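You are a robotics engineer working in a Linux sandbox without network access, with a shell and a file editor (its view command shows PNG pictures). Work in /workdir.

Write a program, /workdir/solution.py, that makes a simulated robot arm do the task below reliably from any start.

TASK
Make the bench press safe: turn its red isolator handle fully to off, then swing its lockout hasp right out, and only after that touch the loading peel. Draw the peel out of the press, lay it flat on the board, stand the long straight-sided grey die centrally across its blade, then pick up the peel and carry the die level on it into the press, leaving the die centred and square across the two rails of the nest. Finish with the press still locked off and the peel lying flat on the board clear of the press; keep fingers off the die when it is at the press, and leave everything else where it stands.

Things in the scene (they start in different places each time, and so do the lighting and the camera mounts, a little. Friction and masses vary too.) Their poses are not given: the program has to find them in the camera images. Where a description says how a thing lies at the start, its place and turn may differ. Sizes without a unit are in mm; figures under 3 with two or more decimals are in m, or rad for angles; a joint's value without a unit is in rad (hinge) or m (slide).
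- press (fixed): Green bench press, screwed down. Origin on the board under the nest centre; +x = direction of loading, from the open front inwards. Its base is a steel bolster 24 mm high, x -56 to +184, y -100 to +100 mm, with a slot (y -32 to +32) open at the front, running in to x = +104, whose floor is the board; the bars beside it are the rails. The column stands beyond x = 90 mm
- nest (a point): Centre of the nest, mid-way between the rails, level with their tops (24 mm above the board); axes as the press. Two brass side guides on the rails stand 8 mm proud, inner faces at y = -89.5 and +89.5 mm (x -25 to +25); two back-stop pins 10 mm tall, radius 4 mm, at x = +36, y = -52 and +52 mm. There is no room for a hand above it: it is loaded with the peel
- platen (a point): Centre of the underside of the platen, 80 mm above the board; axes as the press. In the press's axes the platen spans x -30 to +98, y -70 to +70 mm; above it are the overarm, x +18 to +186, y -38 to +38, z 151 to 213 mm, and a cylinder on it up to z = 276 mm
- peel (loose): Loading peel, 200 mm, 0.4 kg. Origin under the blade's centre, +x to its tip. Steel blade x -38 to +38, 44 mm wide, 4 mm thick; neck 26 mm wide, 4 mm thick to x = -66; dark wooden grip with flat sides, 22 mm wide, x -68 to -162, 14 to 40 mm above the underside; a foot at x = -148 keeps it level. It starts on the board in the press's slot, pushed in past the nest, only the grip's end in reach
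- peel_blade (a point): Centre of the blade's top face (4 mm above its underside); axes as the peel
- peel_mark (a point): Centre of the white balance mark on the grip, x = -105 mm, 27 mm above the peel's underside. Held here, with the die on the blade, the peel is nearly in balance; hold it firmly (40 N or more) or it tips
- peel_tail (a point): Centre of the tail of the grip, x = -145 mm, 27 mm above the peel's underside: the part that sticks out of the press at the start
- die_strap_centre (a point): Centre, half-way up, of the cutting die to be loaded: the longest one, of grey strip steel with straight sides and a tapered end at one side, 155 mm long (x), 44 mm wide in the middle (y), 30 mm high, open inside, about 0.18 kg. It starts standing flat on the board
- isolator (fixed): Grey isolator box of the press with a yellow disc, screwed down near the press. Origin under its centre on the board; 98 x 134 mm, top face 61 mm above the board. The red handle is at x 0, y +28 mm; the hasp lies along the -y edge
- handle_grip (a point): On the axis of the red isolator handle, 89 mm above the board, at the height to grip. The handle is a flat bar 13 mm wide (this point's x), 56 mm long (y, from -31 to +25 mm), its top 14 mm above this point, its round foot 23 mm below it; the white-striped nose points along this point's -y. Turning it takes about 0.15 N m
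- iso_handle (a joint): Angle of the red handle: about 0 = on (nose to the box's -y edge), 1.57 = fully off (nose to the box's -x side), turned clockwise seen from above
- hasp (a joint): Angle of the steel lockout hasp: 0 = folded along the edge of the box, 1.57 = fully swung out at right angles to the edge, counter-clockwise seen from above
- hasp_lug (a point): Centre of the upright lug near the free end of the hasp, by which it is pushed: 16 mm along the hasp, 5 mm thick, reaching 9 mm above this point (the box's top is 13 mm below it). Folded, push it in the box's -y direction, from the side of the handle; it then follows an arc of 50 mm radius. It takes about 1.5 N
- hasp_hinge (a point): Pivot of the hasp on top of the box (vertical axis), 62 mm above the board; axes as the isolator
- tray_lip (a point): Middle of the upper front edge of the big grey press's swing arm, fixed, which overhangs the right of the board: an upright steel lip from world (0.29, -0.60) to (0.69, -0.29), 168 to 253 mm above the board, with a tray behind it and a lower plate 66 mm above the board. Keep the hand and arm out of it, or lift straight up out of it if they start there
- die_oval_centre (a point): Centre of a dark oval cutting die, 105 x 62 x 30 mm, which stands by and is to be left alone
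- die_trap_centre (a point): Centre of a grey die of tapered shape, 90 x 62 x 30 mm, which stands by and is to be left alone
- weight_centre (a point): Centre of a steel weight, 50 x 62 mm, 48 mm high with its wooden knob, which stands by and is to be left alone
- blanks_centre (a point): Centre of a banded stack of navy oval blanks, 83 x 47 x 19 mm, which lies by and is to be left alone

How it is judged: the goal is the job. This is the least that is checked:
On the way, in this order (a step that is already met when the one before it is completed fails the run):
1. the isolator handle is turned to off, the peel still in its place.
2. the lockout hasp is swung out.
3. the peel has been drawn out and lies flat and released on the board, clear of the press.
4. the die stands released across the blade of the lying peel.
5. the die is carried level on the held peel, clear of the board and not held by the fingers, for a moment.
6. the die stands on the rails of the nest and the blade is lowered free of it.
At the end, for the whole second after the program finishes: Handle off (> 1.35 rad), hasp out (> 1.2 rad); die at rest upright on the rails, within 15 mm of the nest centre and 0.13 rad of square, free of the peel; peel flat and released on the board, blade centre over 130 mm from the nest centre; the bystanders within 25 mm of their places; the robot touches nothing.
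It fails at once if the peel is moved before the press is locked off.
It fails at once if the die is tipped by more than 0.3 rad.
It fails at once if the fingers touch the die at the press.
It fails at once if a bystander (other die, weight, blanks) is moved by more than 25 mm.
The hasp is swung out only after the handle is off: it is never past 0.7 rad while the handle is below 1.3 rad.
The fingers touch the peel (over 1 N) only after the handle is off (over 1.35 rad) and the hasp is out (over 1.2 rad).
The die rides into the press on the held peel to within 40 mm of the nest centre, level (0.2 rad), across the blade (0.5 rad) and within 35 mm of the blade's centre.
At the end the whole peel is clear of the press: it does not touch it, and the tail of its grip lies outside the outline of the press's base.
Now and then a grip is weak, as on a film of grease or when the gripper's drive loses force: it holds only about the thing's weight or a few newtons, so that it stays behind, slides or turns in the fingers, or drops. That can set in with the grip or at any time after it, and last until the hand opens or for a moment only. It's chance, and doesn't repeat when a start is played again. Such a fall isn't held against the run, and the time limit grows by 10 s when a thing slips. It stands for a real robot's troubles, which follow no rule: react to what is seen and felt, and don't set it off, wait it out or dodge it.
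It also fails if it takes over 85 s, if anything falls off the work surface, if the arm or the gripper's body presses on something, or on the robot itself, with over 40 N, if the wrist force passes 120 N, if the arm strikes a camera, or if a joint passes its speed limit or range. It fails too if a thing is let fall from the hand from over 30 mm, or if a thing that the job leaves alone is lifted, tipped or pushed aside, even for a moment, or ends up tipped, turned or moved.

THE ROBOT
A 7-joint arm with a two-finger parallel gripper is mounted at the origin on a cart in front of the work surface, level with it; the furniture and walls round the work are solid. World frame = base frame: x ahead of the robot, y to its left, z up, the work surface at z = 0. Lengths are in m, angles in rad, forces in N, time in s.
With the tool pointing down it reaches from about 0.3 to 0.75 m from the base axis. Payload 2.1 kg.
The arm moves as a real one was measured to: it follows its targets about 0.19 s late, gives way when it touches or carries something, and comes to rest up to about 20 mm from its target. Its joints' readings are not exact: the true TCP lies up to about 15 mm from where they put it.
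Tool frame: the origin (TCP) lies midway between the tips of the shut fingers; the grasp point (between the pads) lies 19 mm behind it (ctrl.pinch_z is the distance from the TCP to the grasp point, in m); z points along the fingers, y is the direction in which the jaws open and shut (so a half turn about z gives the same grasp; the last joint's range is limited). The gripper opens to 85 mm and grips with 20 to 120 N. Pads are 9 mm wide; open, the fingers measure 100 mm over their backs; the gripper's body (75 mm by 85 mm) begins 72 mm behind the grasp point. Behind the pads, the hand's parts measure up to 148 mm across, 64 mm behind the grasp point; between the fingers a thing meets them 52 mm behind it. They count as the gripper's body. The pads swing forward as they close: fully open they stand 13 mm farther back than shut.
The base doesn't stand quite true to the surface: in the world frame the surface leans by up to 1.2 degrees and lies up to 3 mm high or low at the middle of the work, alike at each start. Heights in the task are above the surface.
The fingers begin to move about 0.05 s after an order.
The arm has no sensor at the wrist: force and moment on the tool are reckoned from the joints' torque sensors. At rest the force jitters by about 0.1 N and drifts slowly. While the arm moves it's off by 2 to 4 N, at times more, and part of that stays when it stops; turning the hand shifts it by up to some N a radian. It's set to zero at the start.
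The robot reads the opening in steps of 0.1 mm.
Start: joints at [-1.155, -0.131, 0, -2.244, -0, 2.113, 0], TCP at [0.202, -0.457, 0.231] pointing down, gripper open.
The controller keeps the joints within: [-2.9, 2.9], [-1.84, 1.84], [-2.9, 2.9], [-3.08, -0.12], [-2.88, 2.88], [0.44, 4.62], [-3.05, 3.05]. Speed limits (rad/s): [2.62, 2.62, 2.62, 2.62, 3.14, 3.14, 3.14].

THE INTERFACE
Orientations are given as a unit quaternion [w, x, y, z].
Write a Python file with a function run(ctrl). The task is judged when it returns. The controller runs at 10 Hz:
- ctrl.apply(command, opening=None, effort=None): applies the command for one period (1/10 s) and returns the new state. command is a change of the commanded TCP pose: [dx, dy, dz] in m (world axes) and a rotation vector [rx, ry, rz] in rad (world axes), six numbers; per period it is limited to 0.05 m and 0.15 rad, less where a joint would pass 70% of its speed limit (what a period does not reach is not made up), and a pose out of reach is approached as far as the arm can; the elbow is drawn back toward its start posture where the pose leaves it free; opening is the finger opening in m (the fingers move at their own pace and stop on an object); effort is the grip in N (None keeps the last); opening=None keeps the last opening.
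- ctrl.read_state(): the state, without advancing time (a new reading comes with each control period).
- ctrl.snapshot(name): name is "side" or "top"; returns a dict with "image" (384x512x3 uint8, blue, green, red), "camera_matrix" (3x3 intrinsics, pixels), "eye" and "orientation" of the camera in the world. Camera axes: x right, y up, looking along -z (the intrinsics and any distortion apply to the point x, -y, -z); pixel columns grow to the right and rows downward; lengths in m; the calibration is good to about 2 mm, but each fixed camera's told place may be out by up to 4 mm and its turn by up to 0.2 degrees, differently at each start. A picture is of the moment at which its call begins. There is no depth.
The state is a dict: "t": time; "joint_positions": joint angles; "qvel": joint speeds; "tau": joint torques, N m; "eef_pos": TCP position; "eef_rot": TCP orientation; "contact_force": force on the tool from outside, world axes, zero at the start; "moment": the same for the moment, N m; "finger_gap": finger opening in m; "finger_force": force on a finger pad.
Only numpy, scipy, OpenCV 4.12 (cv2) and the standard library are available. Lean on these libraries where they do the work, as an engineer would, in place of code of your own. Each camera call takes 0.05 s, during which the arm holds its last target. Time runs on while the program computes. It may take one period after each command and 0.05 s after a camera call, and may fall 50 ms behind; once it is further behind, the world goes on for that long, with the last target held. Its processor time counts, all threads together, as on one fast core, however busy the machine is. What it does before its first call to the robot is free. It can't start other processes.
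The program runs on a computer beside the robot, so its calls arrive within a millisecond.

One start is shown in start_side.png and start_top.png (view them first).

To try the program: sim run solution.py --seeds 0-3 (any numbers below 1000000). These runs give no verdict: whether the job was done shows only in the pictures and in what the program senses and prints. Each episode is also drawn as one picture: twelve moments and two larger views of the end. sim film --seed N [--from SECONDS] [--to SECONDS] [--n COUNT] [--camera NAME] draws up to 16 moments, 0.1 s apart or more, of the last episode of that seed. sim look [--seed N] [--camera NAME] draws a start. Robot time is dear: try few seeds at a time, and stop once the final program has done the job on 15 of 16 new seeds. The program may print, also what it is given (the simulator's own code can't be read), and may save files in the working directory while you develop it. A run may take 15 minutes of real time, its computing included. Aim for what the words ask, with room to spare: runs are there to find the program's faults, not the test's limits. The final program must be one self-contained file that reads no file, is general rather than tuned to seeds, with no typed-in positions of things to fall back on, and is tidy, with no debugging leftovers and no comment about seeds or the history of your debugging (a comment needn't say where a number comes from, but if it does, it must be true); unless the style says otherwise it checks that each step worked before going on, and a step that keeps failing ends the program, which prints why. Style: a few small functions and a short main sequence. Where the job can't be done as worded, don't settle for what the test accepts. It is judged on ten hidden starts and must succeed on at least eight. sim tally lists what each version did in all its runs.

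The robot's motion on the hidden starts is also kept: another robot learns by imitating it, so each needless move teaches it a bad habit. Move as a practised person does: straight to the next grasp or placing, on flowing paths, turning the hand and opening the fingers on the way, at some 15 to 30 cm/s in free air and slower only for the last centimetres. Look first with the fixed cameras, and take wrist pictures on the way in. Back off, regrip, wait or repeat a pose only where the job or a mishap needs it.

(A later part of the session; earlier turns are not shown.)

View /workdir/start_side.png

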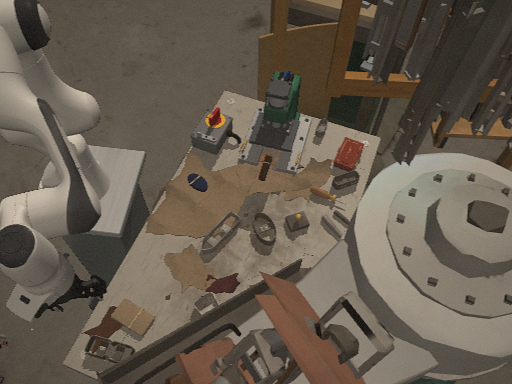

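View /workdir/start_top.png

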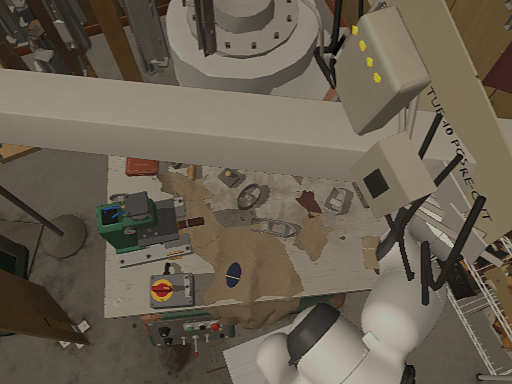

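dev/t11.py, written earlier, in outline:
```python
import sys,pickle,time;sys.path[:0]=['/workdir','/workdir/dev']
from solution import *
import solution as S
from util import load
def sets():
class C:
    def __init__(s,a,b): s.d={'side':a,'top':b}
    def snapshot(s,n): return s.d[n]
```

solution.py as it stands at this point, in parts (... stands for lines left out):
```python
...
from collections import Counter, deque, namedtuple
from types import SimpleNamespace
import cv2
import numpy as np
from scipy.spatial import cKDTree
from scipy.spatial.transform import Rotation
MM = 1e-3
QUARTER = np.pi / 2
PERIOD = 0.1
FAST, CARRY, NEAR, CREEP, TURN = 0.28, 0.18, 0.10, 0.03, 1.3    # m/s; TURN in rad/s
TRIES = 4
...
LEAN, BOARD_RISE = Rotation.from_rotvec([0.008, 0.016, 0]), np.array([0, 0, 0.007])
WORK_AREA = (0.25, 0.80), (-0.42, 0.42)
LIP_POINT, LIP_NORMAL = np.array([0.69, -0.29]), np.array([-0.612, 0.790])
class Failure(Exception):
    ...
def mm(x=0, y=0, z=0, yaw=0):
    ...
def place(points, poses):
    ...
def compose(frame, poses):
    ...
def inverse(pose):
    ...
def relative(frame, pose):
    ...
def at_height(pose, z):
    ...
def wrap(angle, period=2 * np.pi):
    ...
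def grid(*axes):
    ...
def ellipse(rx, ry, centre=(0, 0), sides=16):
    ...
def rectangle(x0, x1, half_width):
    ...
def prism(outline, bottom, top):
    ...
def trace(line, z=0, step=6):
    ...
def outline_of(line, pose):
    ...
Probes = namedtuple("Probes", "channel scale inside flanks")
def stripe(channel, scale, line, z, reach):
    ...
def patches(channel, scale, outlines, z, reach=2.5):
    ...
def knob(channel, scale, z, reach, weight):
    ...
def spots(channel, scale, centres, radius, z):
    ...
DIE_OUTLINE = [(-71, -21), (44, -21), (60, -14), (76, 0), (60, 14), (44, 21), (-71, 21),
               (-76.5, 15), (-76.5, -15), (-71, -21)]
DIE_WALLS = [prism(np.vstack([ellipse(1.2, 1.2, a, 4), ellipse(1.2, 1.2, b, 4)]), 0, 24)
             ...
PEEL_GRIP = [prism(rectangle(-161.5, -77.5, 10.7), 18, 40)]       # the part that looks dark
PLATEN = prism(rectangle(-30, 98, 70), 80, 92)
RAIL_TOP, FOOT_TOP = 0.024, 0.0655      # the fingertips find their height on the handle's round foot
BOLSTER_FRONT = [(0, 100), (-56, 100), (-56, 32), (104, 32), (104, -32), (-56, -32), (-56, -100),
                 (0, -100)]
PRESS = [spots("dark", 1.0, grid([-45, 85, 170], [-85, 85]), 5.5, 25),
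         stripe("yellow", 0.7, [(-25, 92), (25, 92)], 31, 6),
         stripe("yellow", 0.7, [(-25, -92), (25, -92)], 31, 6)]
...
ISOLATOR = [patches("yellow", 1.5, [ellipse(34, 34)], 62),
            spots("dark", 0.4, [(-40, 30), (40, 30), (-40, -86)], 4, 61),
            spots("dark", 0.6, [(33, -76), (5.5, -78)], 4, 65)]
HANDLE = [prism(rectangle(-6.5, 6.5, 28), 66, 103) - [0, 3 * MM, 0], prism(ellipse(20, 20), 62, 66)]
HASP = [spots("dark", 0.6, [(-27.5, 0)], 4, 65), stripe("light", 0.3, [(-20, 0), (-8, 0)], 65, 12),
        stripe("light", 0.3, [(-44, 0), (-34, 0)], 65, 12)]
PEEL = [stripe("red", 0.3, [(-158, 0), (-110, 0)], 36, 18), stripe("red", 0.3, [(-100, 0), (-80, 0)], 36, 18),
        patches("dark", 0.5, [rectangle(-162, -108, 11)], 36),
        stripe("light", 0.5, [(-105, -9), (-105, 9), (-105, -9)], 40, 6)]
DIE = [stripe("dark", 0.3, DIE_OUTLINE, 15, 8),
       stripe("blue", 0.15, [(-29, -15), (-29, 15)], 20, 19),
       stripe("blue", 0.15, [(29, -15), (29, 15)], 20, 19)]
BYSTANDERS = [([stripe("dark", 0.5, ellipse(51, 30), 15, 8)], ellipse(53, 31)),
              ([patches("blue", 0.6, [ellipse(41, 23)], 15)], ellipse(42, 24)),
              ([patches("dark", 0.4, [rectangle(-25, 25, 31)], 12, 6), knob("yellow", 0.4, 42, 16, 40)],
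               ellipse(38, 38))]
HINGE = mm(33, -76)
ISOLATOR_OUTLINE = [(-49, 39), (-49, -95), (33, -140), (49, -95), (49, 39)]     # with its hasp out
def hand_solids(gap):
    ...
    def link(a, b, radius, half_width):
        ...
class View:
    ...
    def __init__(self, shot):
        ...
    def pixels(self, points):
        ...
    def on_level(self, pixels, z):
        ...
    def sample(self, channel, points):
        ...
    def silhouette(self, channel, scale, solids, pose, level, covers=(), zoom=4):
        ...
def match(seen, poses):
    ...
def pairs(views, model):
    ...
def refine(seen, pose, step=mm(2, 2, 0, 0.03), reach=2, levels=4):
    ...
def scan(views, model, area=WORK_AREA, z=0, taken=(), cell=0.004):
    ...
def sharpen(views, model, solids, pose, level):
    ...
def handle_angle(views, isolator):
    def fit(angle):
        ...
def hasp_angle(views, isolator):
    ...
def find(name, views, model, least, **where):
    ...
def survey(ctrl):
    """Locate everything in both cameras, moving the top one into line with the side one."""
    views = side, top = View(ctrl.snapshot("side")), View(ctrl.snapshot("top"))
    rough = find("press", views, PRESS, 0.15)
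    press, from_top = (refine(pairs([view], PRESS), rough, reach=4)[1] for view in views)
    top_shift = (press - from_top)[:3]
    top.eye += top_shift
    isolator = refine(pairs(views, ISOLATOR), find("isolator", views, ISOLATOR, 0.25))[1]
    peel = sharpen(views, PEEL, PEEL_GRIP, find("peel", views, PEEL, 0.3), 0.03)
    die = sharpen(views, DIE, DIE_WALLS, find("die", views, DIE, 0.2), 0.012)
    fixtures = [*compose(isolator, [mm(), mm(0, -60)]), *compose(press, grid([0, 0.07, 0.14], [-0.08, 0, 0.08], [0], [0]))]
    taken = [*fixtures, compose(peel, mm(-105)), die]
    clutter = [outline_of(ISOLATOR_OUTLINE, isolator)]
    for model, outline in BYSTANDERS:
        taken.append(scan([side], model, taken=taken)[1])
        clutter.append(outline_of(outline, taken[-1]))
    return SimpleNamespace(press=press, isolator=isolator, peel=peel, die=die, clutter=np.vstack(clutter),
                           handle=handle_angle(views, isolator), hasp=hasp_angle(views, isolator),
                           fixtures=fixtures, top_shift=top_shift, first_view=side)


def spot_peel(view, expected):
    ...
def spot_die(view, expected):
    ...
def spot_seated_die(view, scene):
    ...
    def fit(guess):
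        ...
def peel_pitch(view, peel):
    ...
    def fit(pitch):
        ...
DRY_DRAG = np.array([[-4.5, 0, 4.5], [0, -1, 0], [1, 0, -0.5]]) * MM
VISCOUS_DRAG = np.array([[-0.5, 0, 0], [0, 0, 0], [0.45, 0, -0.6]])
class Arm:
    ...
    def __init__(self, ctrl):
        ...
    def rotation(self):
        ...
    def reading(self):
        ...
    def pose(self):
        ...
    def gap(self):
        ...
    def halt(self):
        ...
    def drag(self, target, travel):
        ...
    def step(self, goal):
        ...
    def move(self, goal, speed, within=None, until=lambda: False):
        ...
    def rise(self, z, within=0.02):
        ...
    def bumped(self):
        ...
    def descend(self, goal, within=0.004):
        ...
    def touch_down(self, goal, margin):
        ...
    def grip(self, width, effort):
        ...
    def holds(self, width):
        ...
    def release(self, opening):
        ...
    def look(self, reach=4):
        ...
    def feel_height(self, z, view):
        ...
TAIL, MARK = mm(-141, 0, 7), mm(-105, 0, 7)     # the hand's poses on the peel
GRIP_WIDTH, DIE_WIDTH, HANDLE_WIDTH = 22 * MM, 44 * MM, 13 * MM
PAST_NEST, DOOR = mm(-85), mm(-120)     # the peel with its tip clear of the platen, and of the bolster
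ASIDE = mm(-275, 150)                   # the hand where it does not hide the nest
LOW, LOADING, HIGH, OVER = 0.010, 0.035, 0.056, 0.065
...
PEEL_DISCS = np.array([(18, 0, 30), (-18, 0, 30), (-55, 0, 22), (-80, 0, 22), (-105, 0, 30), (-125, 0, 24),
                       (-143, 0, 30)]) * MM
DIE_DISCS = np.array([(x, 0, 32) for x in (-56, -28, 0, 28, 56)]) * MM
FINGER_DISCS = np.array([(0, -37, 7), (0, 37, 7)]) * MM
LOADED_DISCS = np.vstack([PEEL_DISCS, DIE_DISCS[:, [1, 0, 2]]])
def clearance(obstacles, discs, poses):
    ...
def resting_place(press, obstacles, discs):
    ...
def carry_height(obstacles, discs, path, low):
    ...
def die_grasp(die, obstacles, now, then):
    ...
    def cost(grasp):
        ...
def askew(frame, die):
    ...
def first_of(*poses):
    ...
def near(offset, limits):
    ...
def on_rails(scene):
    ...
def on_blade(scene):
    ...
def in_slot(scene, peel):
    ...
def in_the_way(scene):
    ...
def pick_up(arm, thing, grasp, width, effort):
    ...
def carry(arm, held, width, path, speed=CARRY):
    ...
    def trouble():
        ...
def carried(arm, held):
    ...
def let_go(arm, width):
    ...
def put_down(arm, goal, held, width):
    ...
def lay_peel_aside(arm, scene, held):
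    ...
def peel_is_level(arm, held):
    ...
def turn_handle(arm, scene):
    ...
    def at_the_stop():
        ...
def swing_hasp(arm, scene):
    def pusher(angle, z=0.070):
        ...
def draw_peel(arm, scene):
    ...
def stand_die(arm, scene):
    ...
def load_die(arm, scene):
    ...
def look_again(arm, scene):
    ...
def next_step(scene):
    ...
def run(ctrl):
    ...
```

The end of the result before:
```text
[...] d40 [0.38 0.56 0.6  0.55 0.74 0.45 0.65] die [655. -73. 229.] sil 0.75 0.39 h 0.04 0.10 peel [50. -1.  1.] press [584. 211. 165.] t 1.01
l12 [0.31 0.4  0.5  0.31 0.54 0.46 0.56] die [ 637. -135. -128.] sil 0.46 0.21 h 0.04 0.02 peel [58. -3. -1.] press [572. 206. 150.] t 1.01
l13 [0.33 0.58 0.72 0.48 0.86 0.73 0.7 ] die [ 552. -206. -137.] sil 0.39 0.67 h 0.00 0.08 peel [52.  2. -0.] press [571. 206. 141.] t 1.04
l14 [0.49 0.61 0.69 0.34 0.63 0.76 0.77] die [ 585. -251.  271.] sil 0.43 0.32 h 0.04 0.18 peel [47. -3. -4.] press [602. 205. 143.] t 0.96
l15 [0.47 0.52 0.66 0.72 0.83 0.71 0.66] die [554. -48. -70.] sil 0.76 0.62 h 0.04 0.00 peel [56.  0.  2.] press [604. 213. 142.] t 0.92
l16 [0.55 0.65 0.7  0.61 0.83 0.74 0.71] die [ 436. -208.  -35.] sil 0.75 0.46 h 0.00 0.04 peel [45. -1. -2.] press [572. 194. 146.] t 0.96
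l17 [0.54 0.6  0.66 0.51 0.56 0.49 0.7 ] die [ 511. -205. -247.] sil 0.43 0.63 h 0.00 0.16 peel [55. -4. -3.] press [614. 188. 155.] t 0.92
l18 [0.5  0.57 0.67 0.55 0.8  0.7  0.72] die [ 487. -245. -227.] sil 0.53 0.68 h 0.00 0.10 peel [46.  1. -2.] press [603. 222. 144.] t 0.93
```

```bash
cd /workdir && cat > dev/t12.py <<'EOF'
import sys;sys.path[:0]=['/workdir','/workdir/dev']
from t11 import *
rows=[]
for name,a,b in sets():
    if name not in sys.argv[1].split(','): continue
    s=survey(C(a,b));row=[]
    for k,shot in enumerate((a,b)):
        v=View(shot);v.eye+=s.top_shift*k
        c=v.pixels(np.array([.48,-.22,0])).round()
        row.append(cv2.resize(cv2.getRectSubPix(shot['image'],(161,121),tuple(c)),(644,484),interpolation=cv2.INTER_CUBIC))
    for k,shot in enumerate((a,b)):
        v=View(shot);v.eye+=s.top_shift*k
        c=v.pixels(compose(s.isolator,mm(0,-25,60))[:3]).round()
        im=cv2.resize(cv2.getRectSubPix(shot['image'],(61,61),tuple(c)),(488,488),interpolation=cv2.INTER_CUBIC)
        for pr in ISOLATOR:
            for p in v.pixels(place(pr.inside,s.isolator)): cv2.circle(im,tuple(((p-c+30.5)*8).round().astype(int)),1,(0,255,0),-1)
        row.append(im[:484])
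    rows.append(np.hstack(row))
cv2.imwrite('/tmp/a.png',np.vstack(rows))
EOF
python3 dev/t12.py d20,d25,d32,l12
```

View /tmp/a.png

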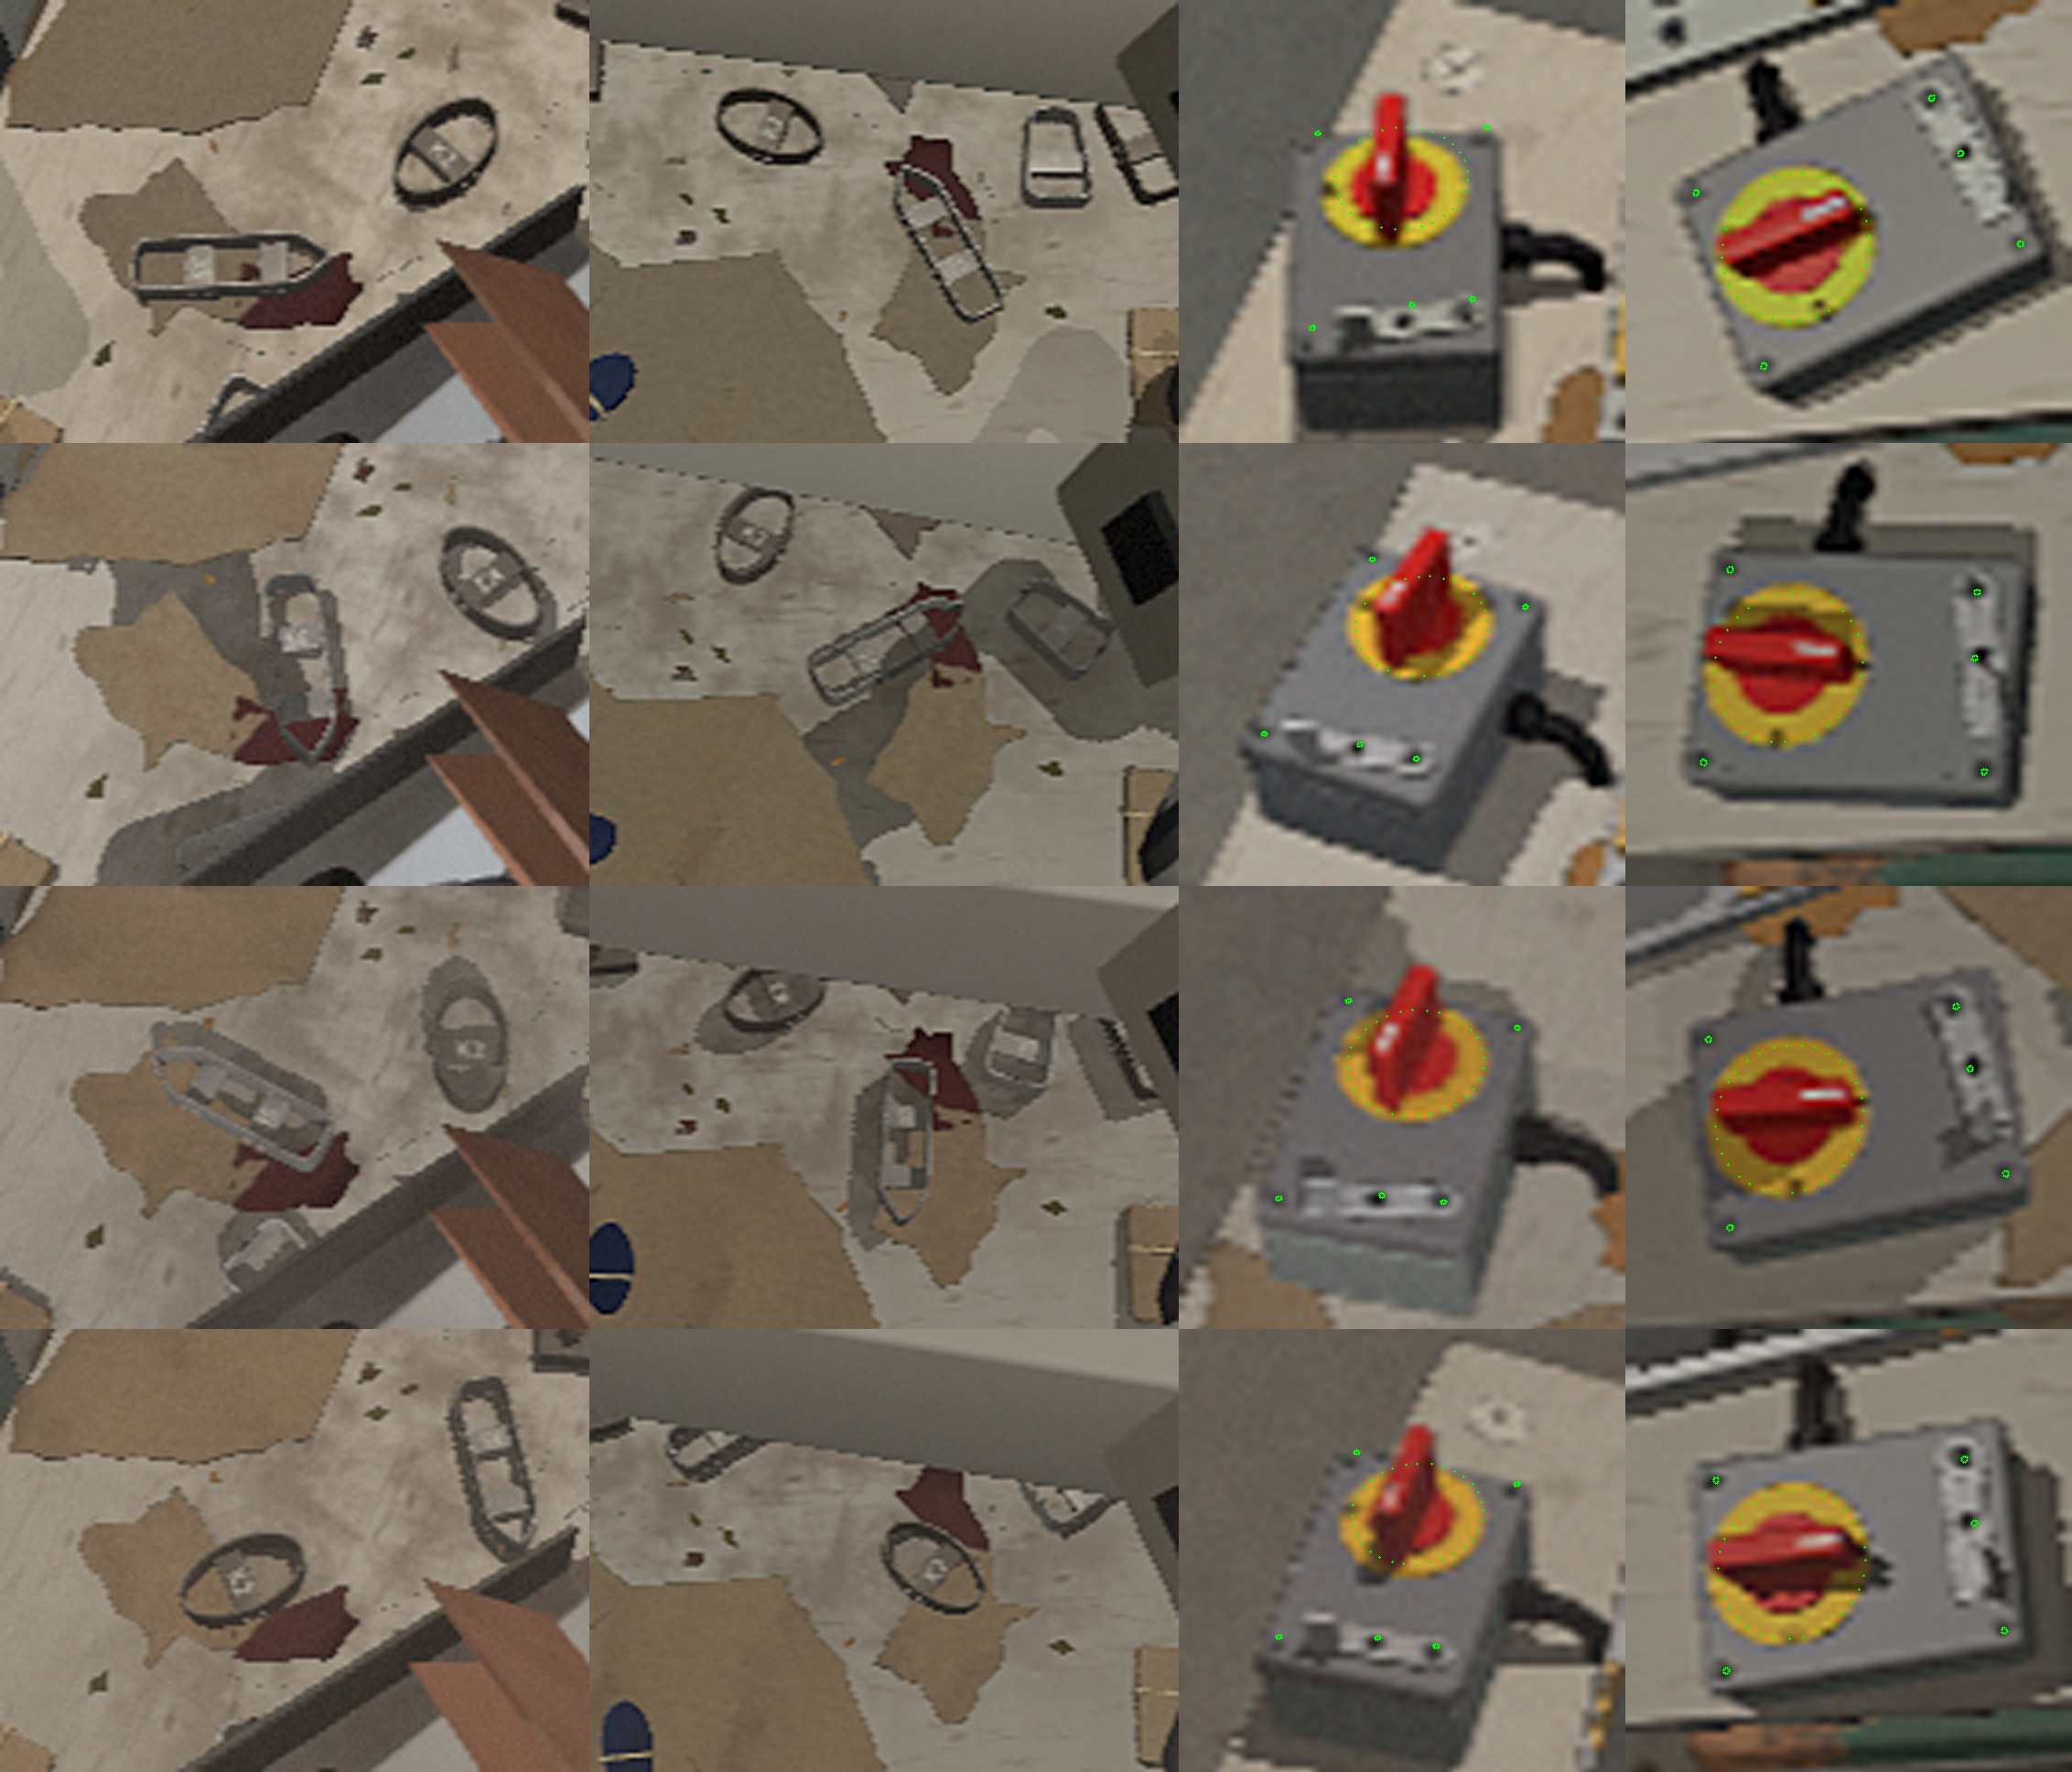

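```bash
cd /workdir && cat > dev/t13.py <<'EOF'
import sys;sys.path[:0]=['/workdir','/workdir/dev']
from t11 import *
ims=[];out=[]
for name,a,b in sets():
    views=side,top=View(a),View(b)
    rough=find('press',views,PRESS,.1); fp=[refine(pairs([v],PRESS),rough,reach=4) for v in views]
    ri=find('iso',views,ISOLATOR,.1); fi=[refine(pairs([v],ISOLATOR),ri,reach=4) for v in views]
    P=grid(np.arange(.36,.62,.002),np.arange(-.2,.16,.002),[0]).reshape(130,-1,3)
    pl=[v.sample('yellow',P) for v in views]
    pl=[cv2.GaussianBlur(p,(0,0),1)-cv2.GaussianBlur(p,(0,0),4) for p in pl];pl=[np.tanh(p/.03) for p in pl]
    r=cv2.matchTemplate(pl[0],pl[1][12:-12,12:-12],cv2.TM_CCOEFF_NORMED);r=cv2.resize(r,None,fx=4,fy=4,interpolation=cv2.INTER_CUBIC);_,pk,_,(j,i)=cv2.minMaxLoc(r)
    tex=((np.array([i,j])+.5)/4-.5-12)*2
    sp=(fp[0][1]-fp[1][1]);si=fi[0][1]-fi[1][1]
    print(name,'tex',tex.round(1),'%.2f'%pk,'press-tex',(sp[:2]*1000-tex).round(1),'%.2f'%sp[3],'%.2f %.2f'%(fp[0][0],fp[1][0]),'iso-tex',(si[:2]*1000-tex).round(1),'%.2f'%si[3],'%.2f %.2f'%(fi[0][0],fi[1][0]))
    if name in('d20','l12','d11','d35','d3','d37'):
        row=[]
        for v,shot,f in zip(views,(a,b),fp):
            c=v.pixels(compose(f[1],mm(50,0,25))[:3]).round()
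            im=cv2.resize(cv2.getRectSubPix(shot['image'],(111,111),tuple(c)),(555,555),interpolation=cv2.INTER_CUBIC)
            for pr in PRESS:
                for p in v.pixels(place(pr.inside,f[1])): cv2.circle(im,tuple(((p-c+55.5)*5).round().astype(int)),1,(0,0,255),-1)
            cv2.putText(im,name,(5,20),0,.7,(0,255,0),2);row.append(im)
        ims.append(np.hstack(row))
cv2.imwrite('/tmp/a.png',np.vstack([np.hstack(ims[j:j+2]) for j in range(0,6,2)]))
EOF
python3 dev/t13.py
```

View /tmp/a.png

```text
d0 tex [-8.8  5.2] 0.64 press-tex [ 3.6 -2.2] 0.01 0.59 0.45 iso-tex [ 2.1 -2.1] 0.00 0.57 0.64
d1 tex [ 2.8 -3.2] 0.64 press-tex [ 2.8 -4.5] 0.00 0.58 0.45 iso-tex [ 2.3 -3.5] 0.01 0.53 0.62
d2 tex [-3.2  6.8] 0.57 press-tex [ 2.7 -3.4] 0.00 0.54 0.44 iso-tex [ 0.6 -3.5] 0.01 0.50 0.65
d3 tex [-1.2  2.8] 0.58 press-tex [ 4.5 -4.7] 0.00 0.69 0.50 iso-tex [ 3.9 -3.9] -0.00 0.63 0.71
d4 tex [3.2 0.8] 0.45 press-tex [ 0.3 -0.5] 0.00 0.60 0.52 iso-tex [-2.2 -1.7] 0.00 0.55 0.65
d5 tex [-4.8  8.8] 0.55 press-tex [ 4.9 -4.7] 0.00 0.65 0.49 iso-tex [ 3.8 -5.9] -0.01 0.56 0.69
d6 tex [0.8 9.2] 0.52 press-tex [ 3.2 -5.2] -0.00 0.67 0.42 iso-tex [ 3.2 -5.2] -0.01 0.62 0.66
d7 tex [-8.2  2.2] 0.55 press-tex [ 4.6 -3.4] 0.00 0.57 0.47 iso-tex [ 3.6 -2.7] 0.01 0.60 0.68
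d8 tex [-3.8  2.8] 0.55 press-tex [ 6.  -9.1] -0.00 0.63 0.52 iso-tex [ 5.2 -7.3] -0.01 0.56 0.72
d9 tex [-13.2   5.2] 0.59 press-tex [ 4.1 -2.5] 0.01 0.58 0.45 iso-tex [ 3.1 -3. ] 0.00 0.57 0.69
d10 tex [-4.8  8.8] 0.47 press-tex [ 2.7 -3. ] -0.00 0.51 0.39 iso-tex [ 1.3 -3.2] 0.00 0.49 0.58
d11 tex [4.8 4.8] 0.49 press-tex [ 2.2 -0.4] 0.01 0.52 0.50 iso-tex [ 0.1 -2. ] 0.01 0.45 0.64
d12 tex [-6.8  1.2] 0.56 press-tex [ 2.7 -2.3] 0.01 0.68 0.51 iso-tex [ 1.4 -3.4] 0.00 0.57 0.64
d13 tex [-9.8  4.2] 0.61 press-tex [ 4.7 -2.5] 0.01 0.66 0.47 iso-tex [ 3.  -2.4] 0.00 0.57 0.62
d14 tex [-1.2 -5.2] 0.57 press-tex [ 2.5 -2.8] 0.01 0.64 0.53 iso-tex [ 1.9 -3.1] 0.01 0.60 0.71
d15 tex [-5.2  0.2] 0.53 press-tex [ 5.1 -2.8] 0.00 0.65 0.44 iso-tex [ 4.3 -2.5] -0.01 0.61 0.63
d16 tex [1.2 2.2] 0.49 press-tex [ 3.3 -4. ] -0.01 0.67 0.49 iso-tex [ 2.3 -3.4] -0.01 0.64 0.69
d17 tex [-1.2 -4.8] 0.56 press-tex [ 2.9 -2.6] -0.01 0.63 0.41 iso-tex [ 2.5 -2.8] -0.00 0.59 0.66
d18 tex [-5.2  3.2] 0.49 press-tex [ 3.7 -1.5] 0.00 0.63 0.51 iso-tex [ 1.4 -1.4] 0.02 0.58 0.69
d19 tex [-2.8 -4.8] 0.69 press-tex [ 3.3 -0.9] 0.01 0.65 0.45 iso-tex [ 2.4 -1.5] 0.00 0.55 0.55
d20 tex [-3.2 -8.8] 0.53 press-tex [3.7 5.7] -0.09 0.64 0.37 iso-tex [ 1.1 -1.5] -0.01 0.44 0.60
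d21 tex [ 0.8 -2.8] 0.61 press-tex [ 4.4 -1.3] 0.00 0.58 0.52 iso-tex [ 4.2 -1.7] 0.00 0.49 0.61
d22 tex [-6.8 13.2] 0.60 press-tex [ 4.  -3.4] 0.01 0.59 0.47 iso-tex [ 2.8 -4.8] 0.00 0.56 0.62
d23 tex [-2.8 14.8] 0.47 press-tex [ 5.6 -5.3] 0.00 0.63 0.51 iso-tex [ 5.  -6.8] 0.00 0.56 0.67
d24 tex [1.2 9.2] 0.66 press-tex [ 3.8 -3.9] 0.00 0.58 0.52 iso-tex [ 1.5 -5.4] -0.01 0.51 0.68
d25 tex [-9.2  7.2] 0.60 press-tex [ 3.9 -0.9] 0.00 0.62 0.55 iso-tex [ 2.7 -0.3] -0.00 0.57 0.68
d26 tex [-7.2  9.2] 0.49 press-tex [ 7.2 -7.2] -0.00 0.60 0.47 iso-tex [ 6.4 -7.5] 0.01 0.56 0.63
d27 tex [1.2 8.8] 0.62 press-tex [ 3.5 -4.5] -0.00 0.55 0.42 iso-tex [ 1.  -4.1] 0.00 0.44 0.54
d28 tex [-2.2  4.8] 0.64 press-tex [ 2.8 -4. ] -0.01 0.61 0.49 iso-tex [ 2.1 -4. ] -0.01 0.47 0.65
d29 tex [ 3.2 10.8] 0.42 press-tex [ 3.1 -3.2] 0.00 0.58 0.49 iso-tex [ 2.1 -1.3] -0.01 0.52 0.65
d30 tex [4.8 1.2] 0.64 press-tex [2.4 0.8] 0.01 0.58 0.52 iso-tex [ 2.  -1.5] -0.01 0.56 0.59
d31 tex [-3.2 14.8] 0.51 press-tex [ 3.6 -4.7] 0.01 0.40 0.54 iso-tex [ 0.8 -3.6] 0.01 0.39 0.73
d32 tex [-2.8  7.2] 0.59 press-tex [ 3.7 -1.5] 0.01 0.55 0.50 iso-tex [ 1.6 -2. ] 0.00 0.49 0.60
d33 tex [-2.8  0.8] 0.57 press-tex [ 1.6 -4.4] 0.01 0.51 0.42 iso-tex [ 1.2 -4.5] 0.00 0.48 0.62
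d34 tex [-9.8  4.8] 0.53 press-tex [ 5.7 -9.3] -0.01 0.61 0.44 iso-tex [ 4.1 -7.9] -0.01 0.52 0.60
d35 tex [-2.8 16.8] 0.57 press-tex [ 4.4 -5.5] 0.00 0.52 0.42 iso-tex [ 2.3 -7.4] 0.00 0.54 0.63
d36 tex [1.8 6.8] 0.52 press-tex [ 2.2 -0.9] 0.02 0.41 0.44 iso-tex [ 0.1 -2.6] 0.01 0.45 0.65
d37 tex [-2.8 -7.2] 0.62 press-tex [ 3.2 -2.7] 0.02 0.55 0.41 iso-tex [ 3.8 -2.9] -0.00 0.47 0.69
d38 tex [-8.8 -6.8] 0.59 press-tex [ 2.6 -3. ] 0.01 0.65 0.48 iso-tex [ 2.9 -2.6] -0.01 0.54 0.63
d39 tex [-3.8  7.8] 0.59 press-tex [ 3.2 -2. ] 0.00 0.62 0.49 iso-tex [ 1.9 -1.7] 0.00 0.56 0.69
d40 tex [-1.8  1.2] 0.54 press-tex [ 7.3 -6.4] 0.01 0.61 0.47 iso-tex [ 7.1 -5.9] 0.00 0.53 0.61
l12 tex [-7.2 -8.8] 0.70 press-tex [4.1 1.8] -0.09 0.50 0.23 iso-tex [ 3.9 -0.3] -0.03 0.26 0.67
l13 tex [-9.8  0.8] 0.46 press-tex [3.2 0.3] 0.01 0.62 0.48 iso-tex [-0.   0.8] 0.00 0.57 0.69
l14 tex [-2.2 -1.2] 0.59 press-tex [ 3.3 -2.4] -0.00 0.61 0.48 iso-tex [ 2.6 -3.3] -0.00 0.57 0.67
l15 tex [-2.8  7.2] 0.58 press-tex [ 2.9 -4.5] 0.00 0.62 0.36 iso-tex [ 1.8 -5.4] -0.00 0.58 0.51
l16 tex [-5.2  2.8] 0.35 press-tex [ 3.2 -1.8] 0.01 0.67 0.51 iso-tex [ 3.2 -3.3] 0.01 0.61 0.72
l17 tex [1.2 3.2] 0.70 press-tex [ 2.9 -3.6] 0.00 0.63 0.59 iso-tex [ 1.3 -4.4] 0.02 0.59 0.64
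l18 tex [-0.8  2.8] 0.61 press-tex [ 3.9 -2.1] 0.00 0.63 0.48 iso-tex [ 1.8 -2.1] 0.00 0.56 0.62
```

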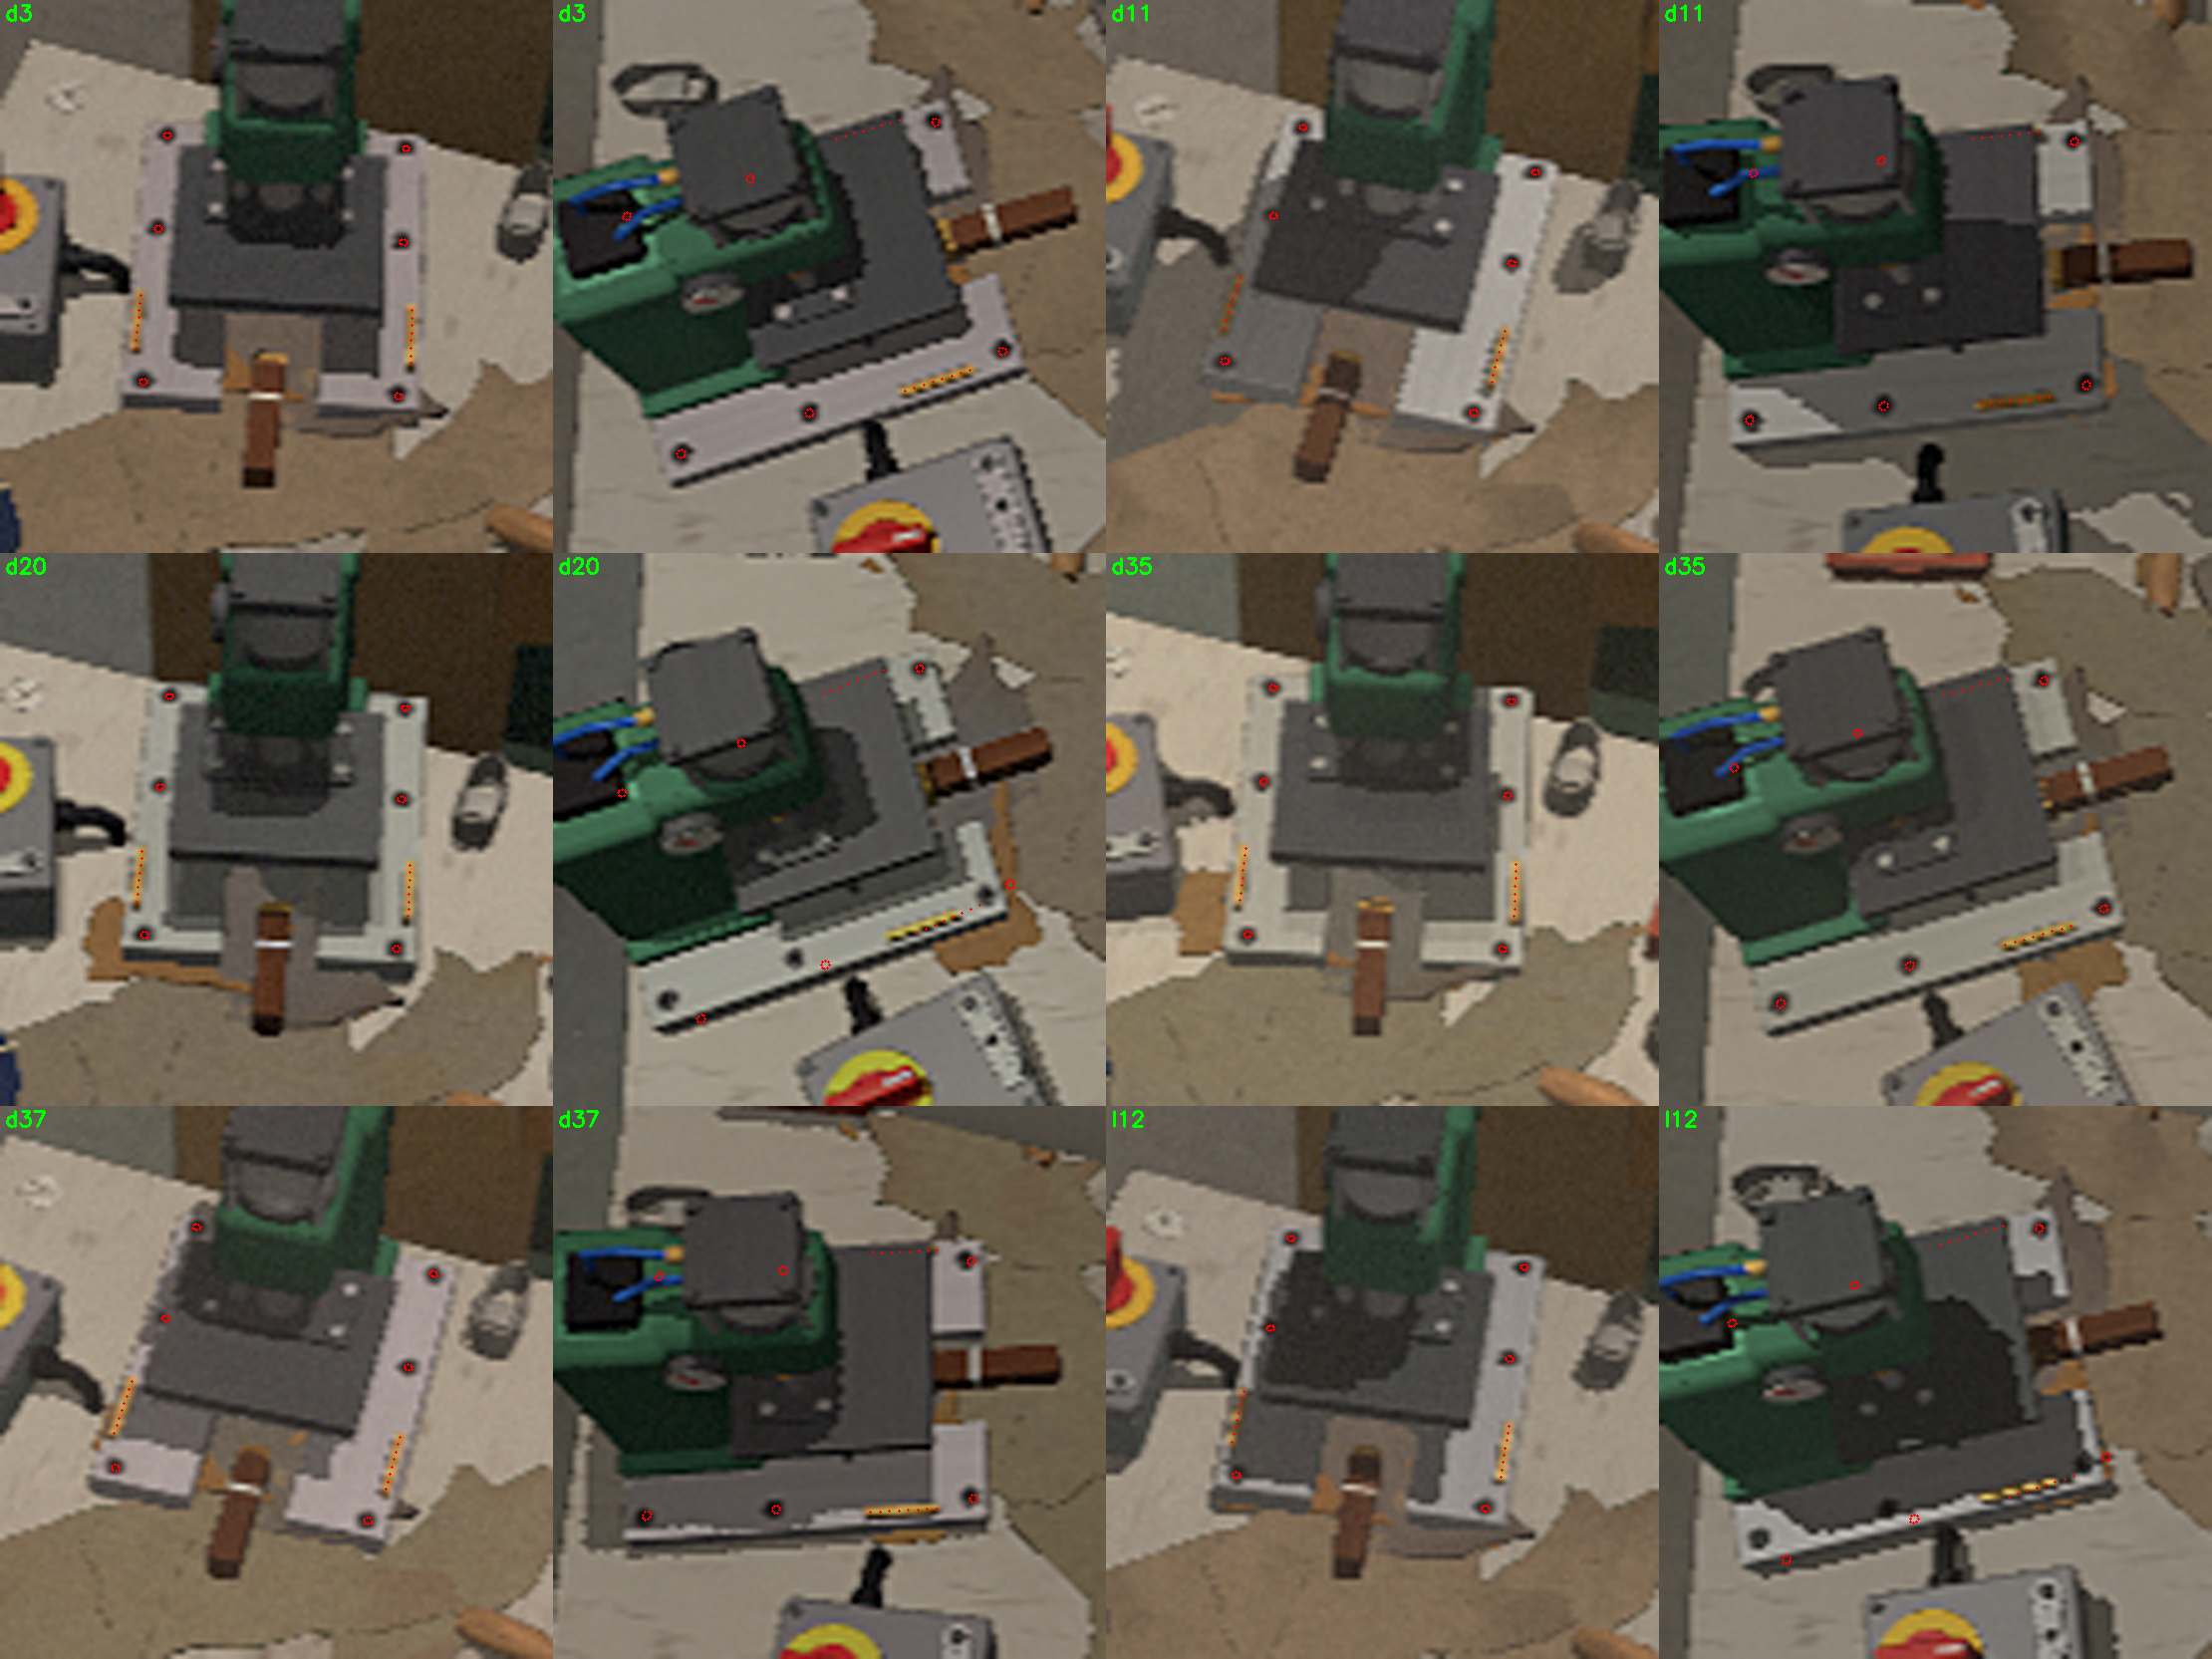

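```bash
cd /workdir && python3 - <<'EOF'
s=open('solution.py').read()
def rep(a,b):
    global s
    assert s.count(a)==1,(s.count(a),a)
    s=s.replace(a,b)
rep('''    rough = find("press", views, PRESS, 0.15)
    press, from_top = (refine(pairs([view], PRESS), rough, reach=4)[1] for view in views)
    top_shift = (press - from_top)[:3]
''','''    press = refine(pairs([side], PRESS), find("press", [side], PRESS, 0.25))[1]
    top_shift = (press - refine(pairs([top], PRESS), press, mm(2, 2), reach=12)[1])[:3]
''')
rep('''    die = sharpen(views, DIE, DIE_WALLS, find("die", views, DIE, 0.2), 0.012)
    fixtures = [*compose(isolator, [mm(), mm(0, -60)]), *compose(press, grid([0, 0.07, 0.14], [-0.08, 0, 0.08], [0], [0]))]
''','''    fixtures = [*compose(isolator, [mm(), mm(0, -60)]), *compose(press, grid([0, 0.07, 0.14], [-0.08, 0, 0.08], [0], [0]))]
    die = sharpen(views, DIE, DIE_WALLS, find("die", views, DIE, 0.2, taken=fixtures), 0.012)
''')
open('solution.py','w').write(s)
EOF
OMP_NUM_THREADS=1 python3 dev/t11.py | cut -c1-130
```

```text
d0 [0.58 0.58 0.67 0.43 0.65 0.6  0.68] die [ 555. -239.  -18.] sil 0.52 0.52 h 0.08 0.10 peel [52.  2.  1.] press [594. 205. 141.
d1 [0.57 0.57 0.71 0.43 0.69 0.74 0.72] die [681. -97. 303.] sil 0.73 0.28 h 0.00 0.08 peel [48. -1.  0.] press [590. 190. 167.] t
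d2 [0.53 0.55 0.71 0.46 0.66 0.77 0.63] die [623. -98. -68.] sil 0.59 0.53 h 0.08 0.10 peel [51.  2. -4.] press [580. 207. 143.] t
d3 [0.69 0.65 0.65 0.63 0.87 0.8  0.71] die [ 521. -214.  191.] sil 0.58 0.68 h 0.08 0.04 peel [42. -1. -3.] press [572. 195. 158.
d4 [0.59 0.56 0.56 0.42 0.8  0.47 0.7 ] die [ 651. -170.  -11.] sil 0.74 0.30 h 0.04 0.08 peel [50. -2. -3.] press [610. 212. 143.
d5 [0.65 0.61 0.69 0.45 0.72 0.65 0.72] die [501. -88. 286.] sil 0.69 0.35 h 0.00 0.14 peel [44. -0. -0.] press [571. 224. 166.] t
d6 [0.66 0.63 0.58 0.59 0.88 0.75 0.7 ] die [ 388. -278.  273.] sil 0.63 0.46 h 0.12 0.08 peel [54. -1. -3.] press [597. 209. 152.
d7 [0.56 0.62 0.56 0.47 0.73 0.55 0.62] die [ 522. -254.  242.] sil 0.55 0.39 h 0.00 0.12 peel [44.  4.  3.] press [594. 231. 148.
d8 [0.62 0.62 0.59 0.7  0.67 0.46 0.63] die [ 592. -156.    0.] sil 0.76 0.80 h 0.00 0.02 peel [53. -0. -0.] press [582. 227. 165.
d9 [0.58 0.61 0.62 0.69 0.54 0.5  0.63] die [ 637. -155.   69.] sil 0.71 0.70 h 0.00 0.16 peel [52. -2.  3.] press [567. 204. 160.
d10 [0.5  0.51 0.6  0.41 0.58 0.41 0.67] die [ 478. -156.  254.] sil 0.43 0.31 h 0.04 0.06 peel [47. -1.  4.] press [611. 207. 145
d11 [0.51 0.51 0.56 0.39 0.46 0.49 0.62] die [ 443. -188. -170.] sil 0.23 0.60 h 0.08 0.10 peel [42.  2. -4.] press [572. 215. 141
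d12 [0.67 0.6  0.65 0.78 0.82 0.75 0.57] die [ 512. -170. -272.] sil 0.83 0.85 h 0.00 0.04 peel [45. -3. -5.] press [573. 233. 146
d13 [0.65 0.58 0.59 0.52 0.77 0.57 0.69] die [ 425. -267.  279.] sil 0.52 0.41 h 0.04 0.08 peel [41. -2. -3.] press [564. 208. 167
d14 [0.63 0.64 0.67 0.58 0.83 0.68 0.74] die [ 399. -287.  216.] sil 0.47 0.61 h 0.08 0.00 peel [43.  0. -1.] press [594. 227. 153
d15 [0.65 0.61 0.58 0.69 0.54 0.62 0.67] die [ 416. -241.   -0.] sil 0.60 0.64 h 0.00 0.06 peel [49. -5. -3.] press [598. 227. 142
d16 [0.67 0.65 0.63 0.48 0.57 0.73 0.72] die [ 632. -210. -213.] sil 0.58 0.45 h 0.04 0.02 peel [49. -4.  3.] press [595. 205. 152
d17 [0.62 0.61 0.67 0.78 0.81 0.73 0.7 ] die [ 455. -221. -279.] sil 0.72 0.75 h 0.00 0.12 peel [43. -2.  0.] press [604. 191. 152
d18 [0.62 0.61 0.65 0.54 0.74 0.76 0.68] die [ 573. -193. -244.] sil 0.68 0.69 h 0.04 0.04 peel [54. -0. -1.] press [583. 228. 143
d19 [0.64 0.54 0.65 0.7  0.76 0.6  0.67] die [ 411. -250.  162.] sil 0.66 0.65 h 0.04 0.10 peel [45.  2.  0.] press [587. 232. 142
d20 [0.64 0.57 0.69 0.73 0.89 0.74 0.67] die [ 435. -267.   11.] sil 0.66 0.67 h 0.04 0.10 peel [46. -4. -1.] press [598. 229. 156
d21 [0.57 0.55 0.66 0.52 0.5  0.63 0.64] die [ 404. -209. -226.] sil 0.29 0.60 h 0.08 0.06 peel [51.  1.  3.] press [582. 235. 142
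d22 [0.58 0.57 0.69 0.45 0.73 0.64 0.68] die [537. -67.   5.] sil 0.58 0.60 h 0.00 0.16 peel [44. -1.  2.] press [583. 220. 161.] 
d23 [0.63 0.59 0.66 0.76 0.86 0.67 0.73] die [ 447. -195. -191.] sil 0.73 0.74 h 0.04 0.14 peel [48. -1. -2.] press [598. 226. 145
d24 [0.57 0.56 0.57 0.77 0.79 0.47 0.64] die [ 361. -276.  115.] sil 0.61 0.78 h 0.04 0.12 peel [50.  1.  0.] press [619. 221. 159
d25 [0.61 0.61 0.68 0.3  0.61 0.71 0.56] die [ 491. -228. -129.] sil 0.33 0.31 h 0.04 0.16 peel [40. -3. -2.] press [589. 230. 147
d26 [0.59 0.59 0.7  0.43 0.45 0.81 0.66] die [ 439. -131. -188.] sil 0.47 0.29 h 0.08 0.14 peel [46. -3. -3.] press [609. 204. 146
d27 [0.55 0.46 0.59 0.39 0.5  0.56 0.64] die [ 376. -258.  -48.] sil 0.17 0.45 h 0.00 0.10 peel [53. -4.  2.] press [609. 211. 150
d28 [0.61 0.56 0.66 0.46 0.5  0.63 0.64] die [ 390. -200.  -10.] sil 0.37 0.66 h 0.04 0.14 peel [52. -1. -3.] press [575. 213. 159
d29 [0.58 0.55 0.61 0.45 0.69 0.5  0.65] die [ 498. -107.   -1.] sil 0.58 0.60 h 0.04 0.06 peel [42.  2.  1.] press [582. 221. 140
d30 [0.57 0.53 0.66 0.65 0.78 0.75 0.58] die [ 378. -322. -156.] sil 0.60 0.72 h 0.08 0.12 peel [52.  3. -4.] press [581. 214. 155
d31 [0.6  0.61 0.63 0.41 0.41 0.52 0.57] die [ 645. -182. -277.] sil 0.66 0.41 h 0.08 0.18 peel [51.  1. -5.] press [570. 242. 143
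d32 [0.54 0.52 0.68 0.22 0.27 0.54 0.63] die [ 459.  306. -154.] sil 0.18 0.27 h 0.08 0.14 peel [45.  5.  0.] press [586. 211. 161
d33 [0.5  0.55 0.56 0.63 0.37 0.49 0.6 ] die [ 528. -143.   98.] sil 0.65 0.70 h 0.00 0.10 peel [51.  0. -3.] press [565. 201. 152
d34 [0.61 0.53 0.65 0.62 0.68 0.54 0.69] die [ 499. -212. -211.] sil 0.59 0.72 h 0.04 0.10 peel [46.  2. -4.] press [591. 220. 153
d35 [0.52 0.55 0.57 0.51 0.73 0.51 0.63] die [ 657. -132. -296.] sil 0.77 0.50 h 0.00 0.08 peel [48. -0. -1.] press [607. 219. 155
d36 cannot see the press [0.23]
d37 [0.54 0.61 0.68 0.69 0.7  0.55 0.71] die [ 523. -197.  198.] sil 0.65 0.64 h 0.08 0.08 peel [54. -4. -0.] press [578. 187. 141
d38 [0.65 0.58 0.7  0.7  0.84 0.74 0.75] die [ 509. -187. -173.] sil 0.72 0.78 h 0.04 0.04 peel [51.  2. -3.] press [575. 189. 157
d39 [0.61 0.6  0.74 0.49 0.54 0.77 0.59] die [ 366. -231.  309.] sil 0.55 0.37 h 0.00 0.02 peel [51.  0.  2.] press [576. 211. 153
d40 [0.61 0.56 0.59 0.56 0.74 0.45 0.65] die [655. -73. 230.] sil 0.75 0.39 h 0.08 0.10 peel [50. -0.  2.] press [584. 211. 165.] 
l12 [0.5  0.57 0.55 0.31 0.54 0.46 0.56] die [ 639. -139. -128.] sil 0.49 0.18 h 0.04 0.00 peel [51. -1.  0.] press [572. 206. 150
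l13 [0.62 0.59 0.71 0.48 0.86 0.73 0.7 ] die [ 552. -206. -137.] sil 0.40 0.66 h 0.00 0.08 peel [52.  1. -1.] press [571. 206. 141
l14 [0.61 0.6  0.7  0.34 0.63 0.76 0.77] die [ 585. -251.  271.] sil 0.44 0.32 h 0.00 0.18 peel [47. -2. -3.] press [602. 205. 143
l15 [0.61 0.52 0.66 0.72 0.83 0.71 0.66] die [554. -48. -69.] sil 0.76 0.61 h 0.04 0.00 peel [56. -1.  2.] press [604. 213. 142.] 
l16 [0.66 0.64 0.7  0.6  0.83 0.74 0.71] die [ 437. -208.  -35.] sil 0.76 0.46 h 0.00 0.04 peel [45. -0. -2.] press [572. 194. 146
l17 [0.63 0.6  0.66 0.51 0.56 0.49 0.7 ] die [ 511. -206. -247.] sil 0.43 0.63 h 0.00 0.16 peel [54. -4. -3.] press [614. 188. 155
l18 [0.61 0.57 0.67 0.55 0.8  0.7  0.72] die [ 487. -246. -227.] sil 0.54 0.69 h 0.00 0.10 peel [46.  1. -1.] press [603. 222. 144
```

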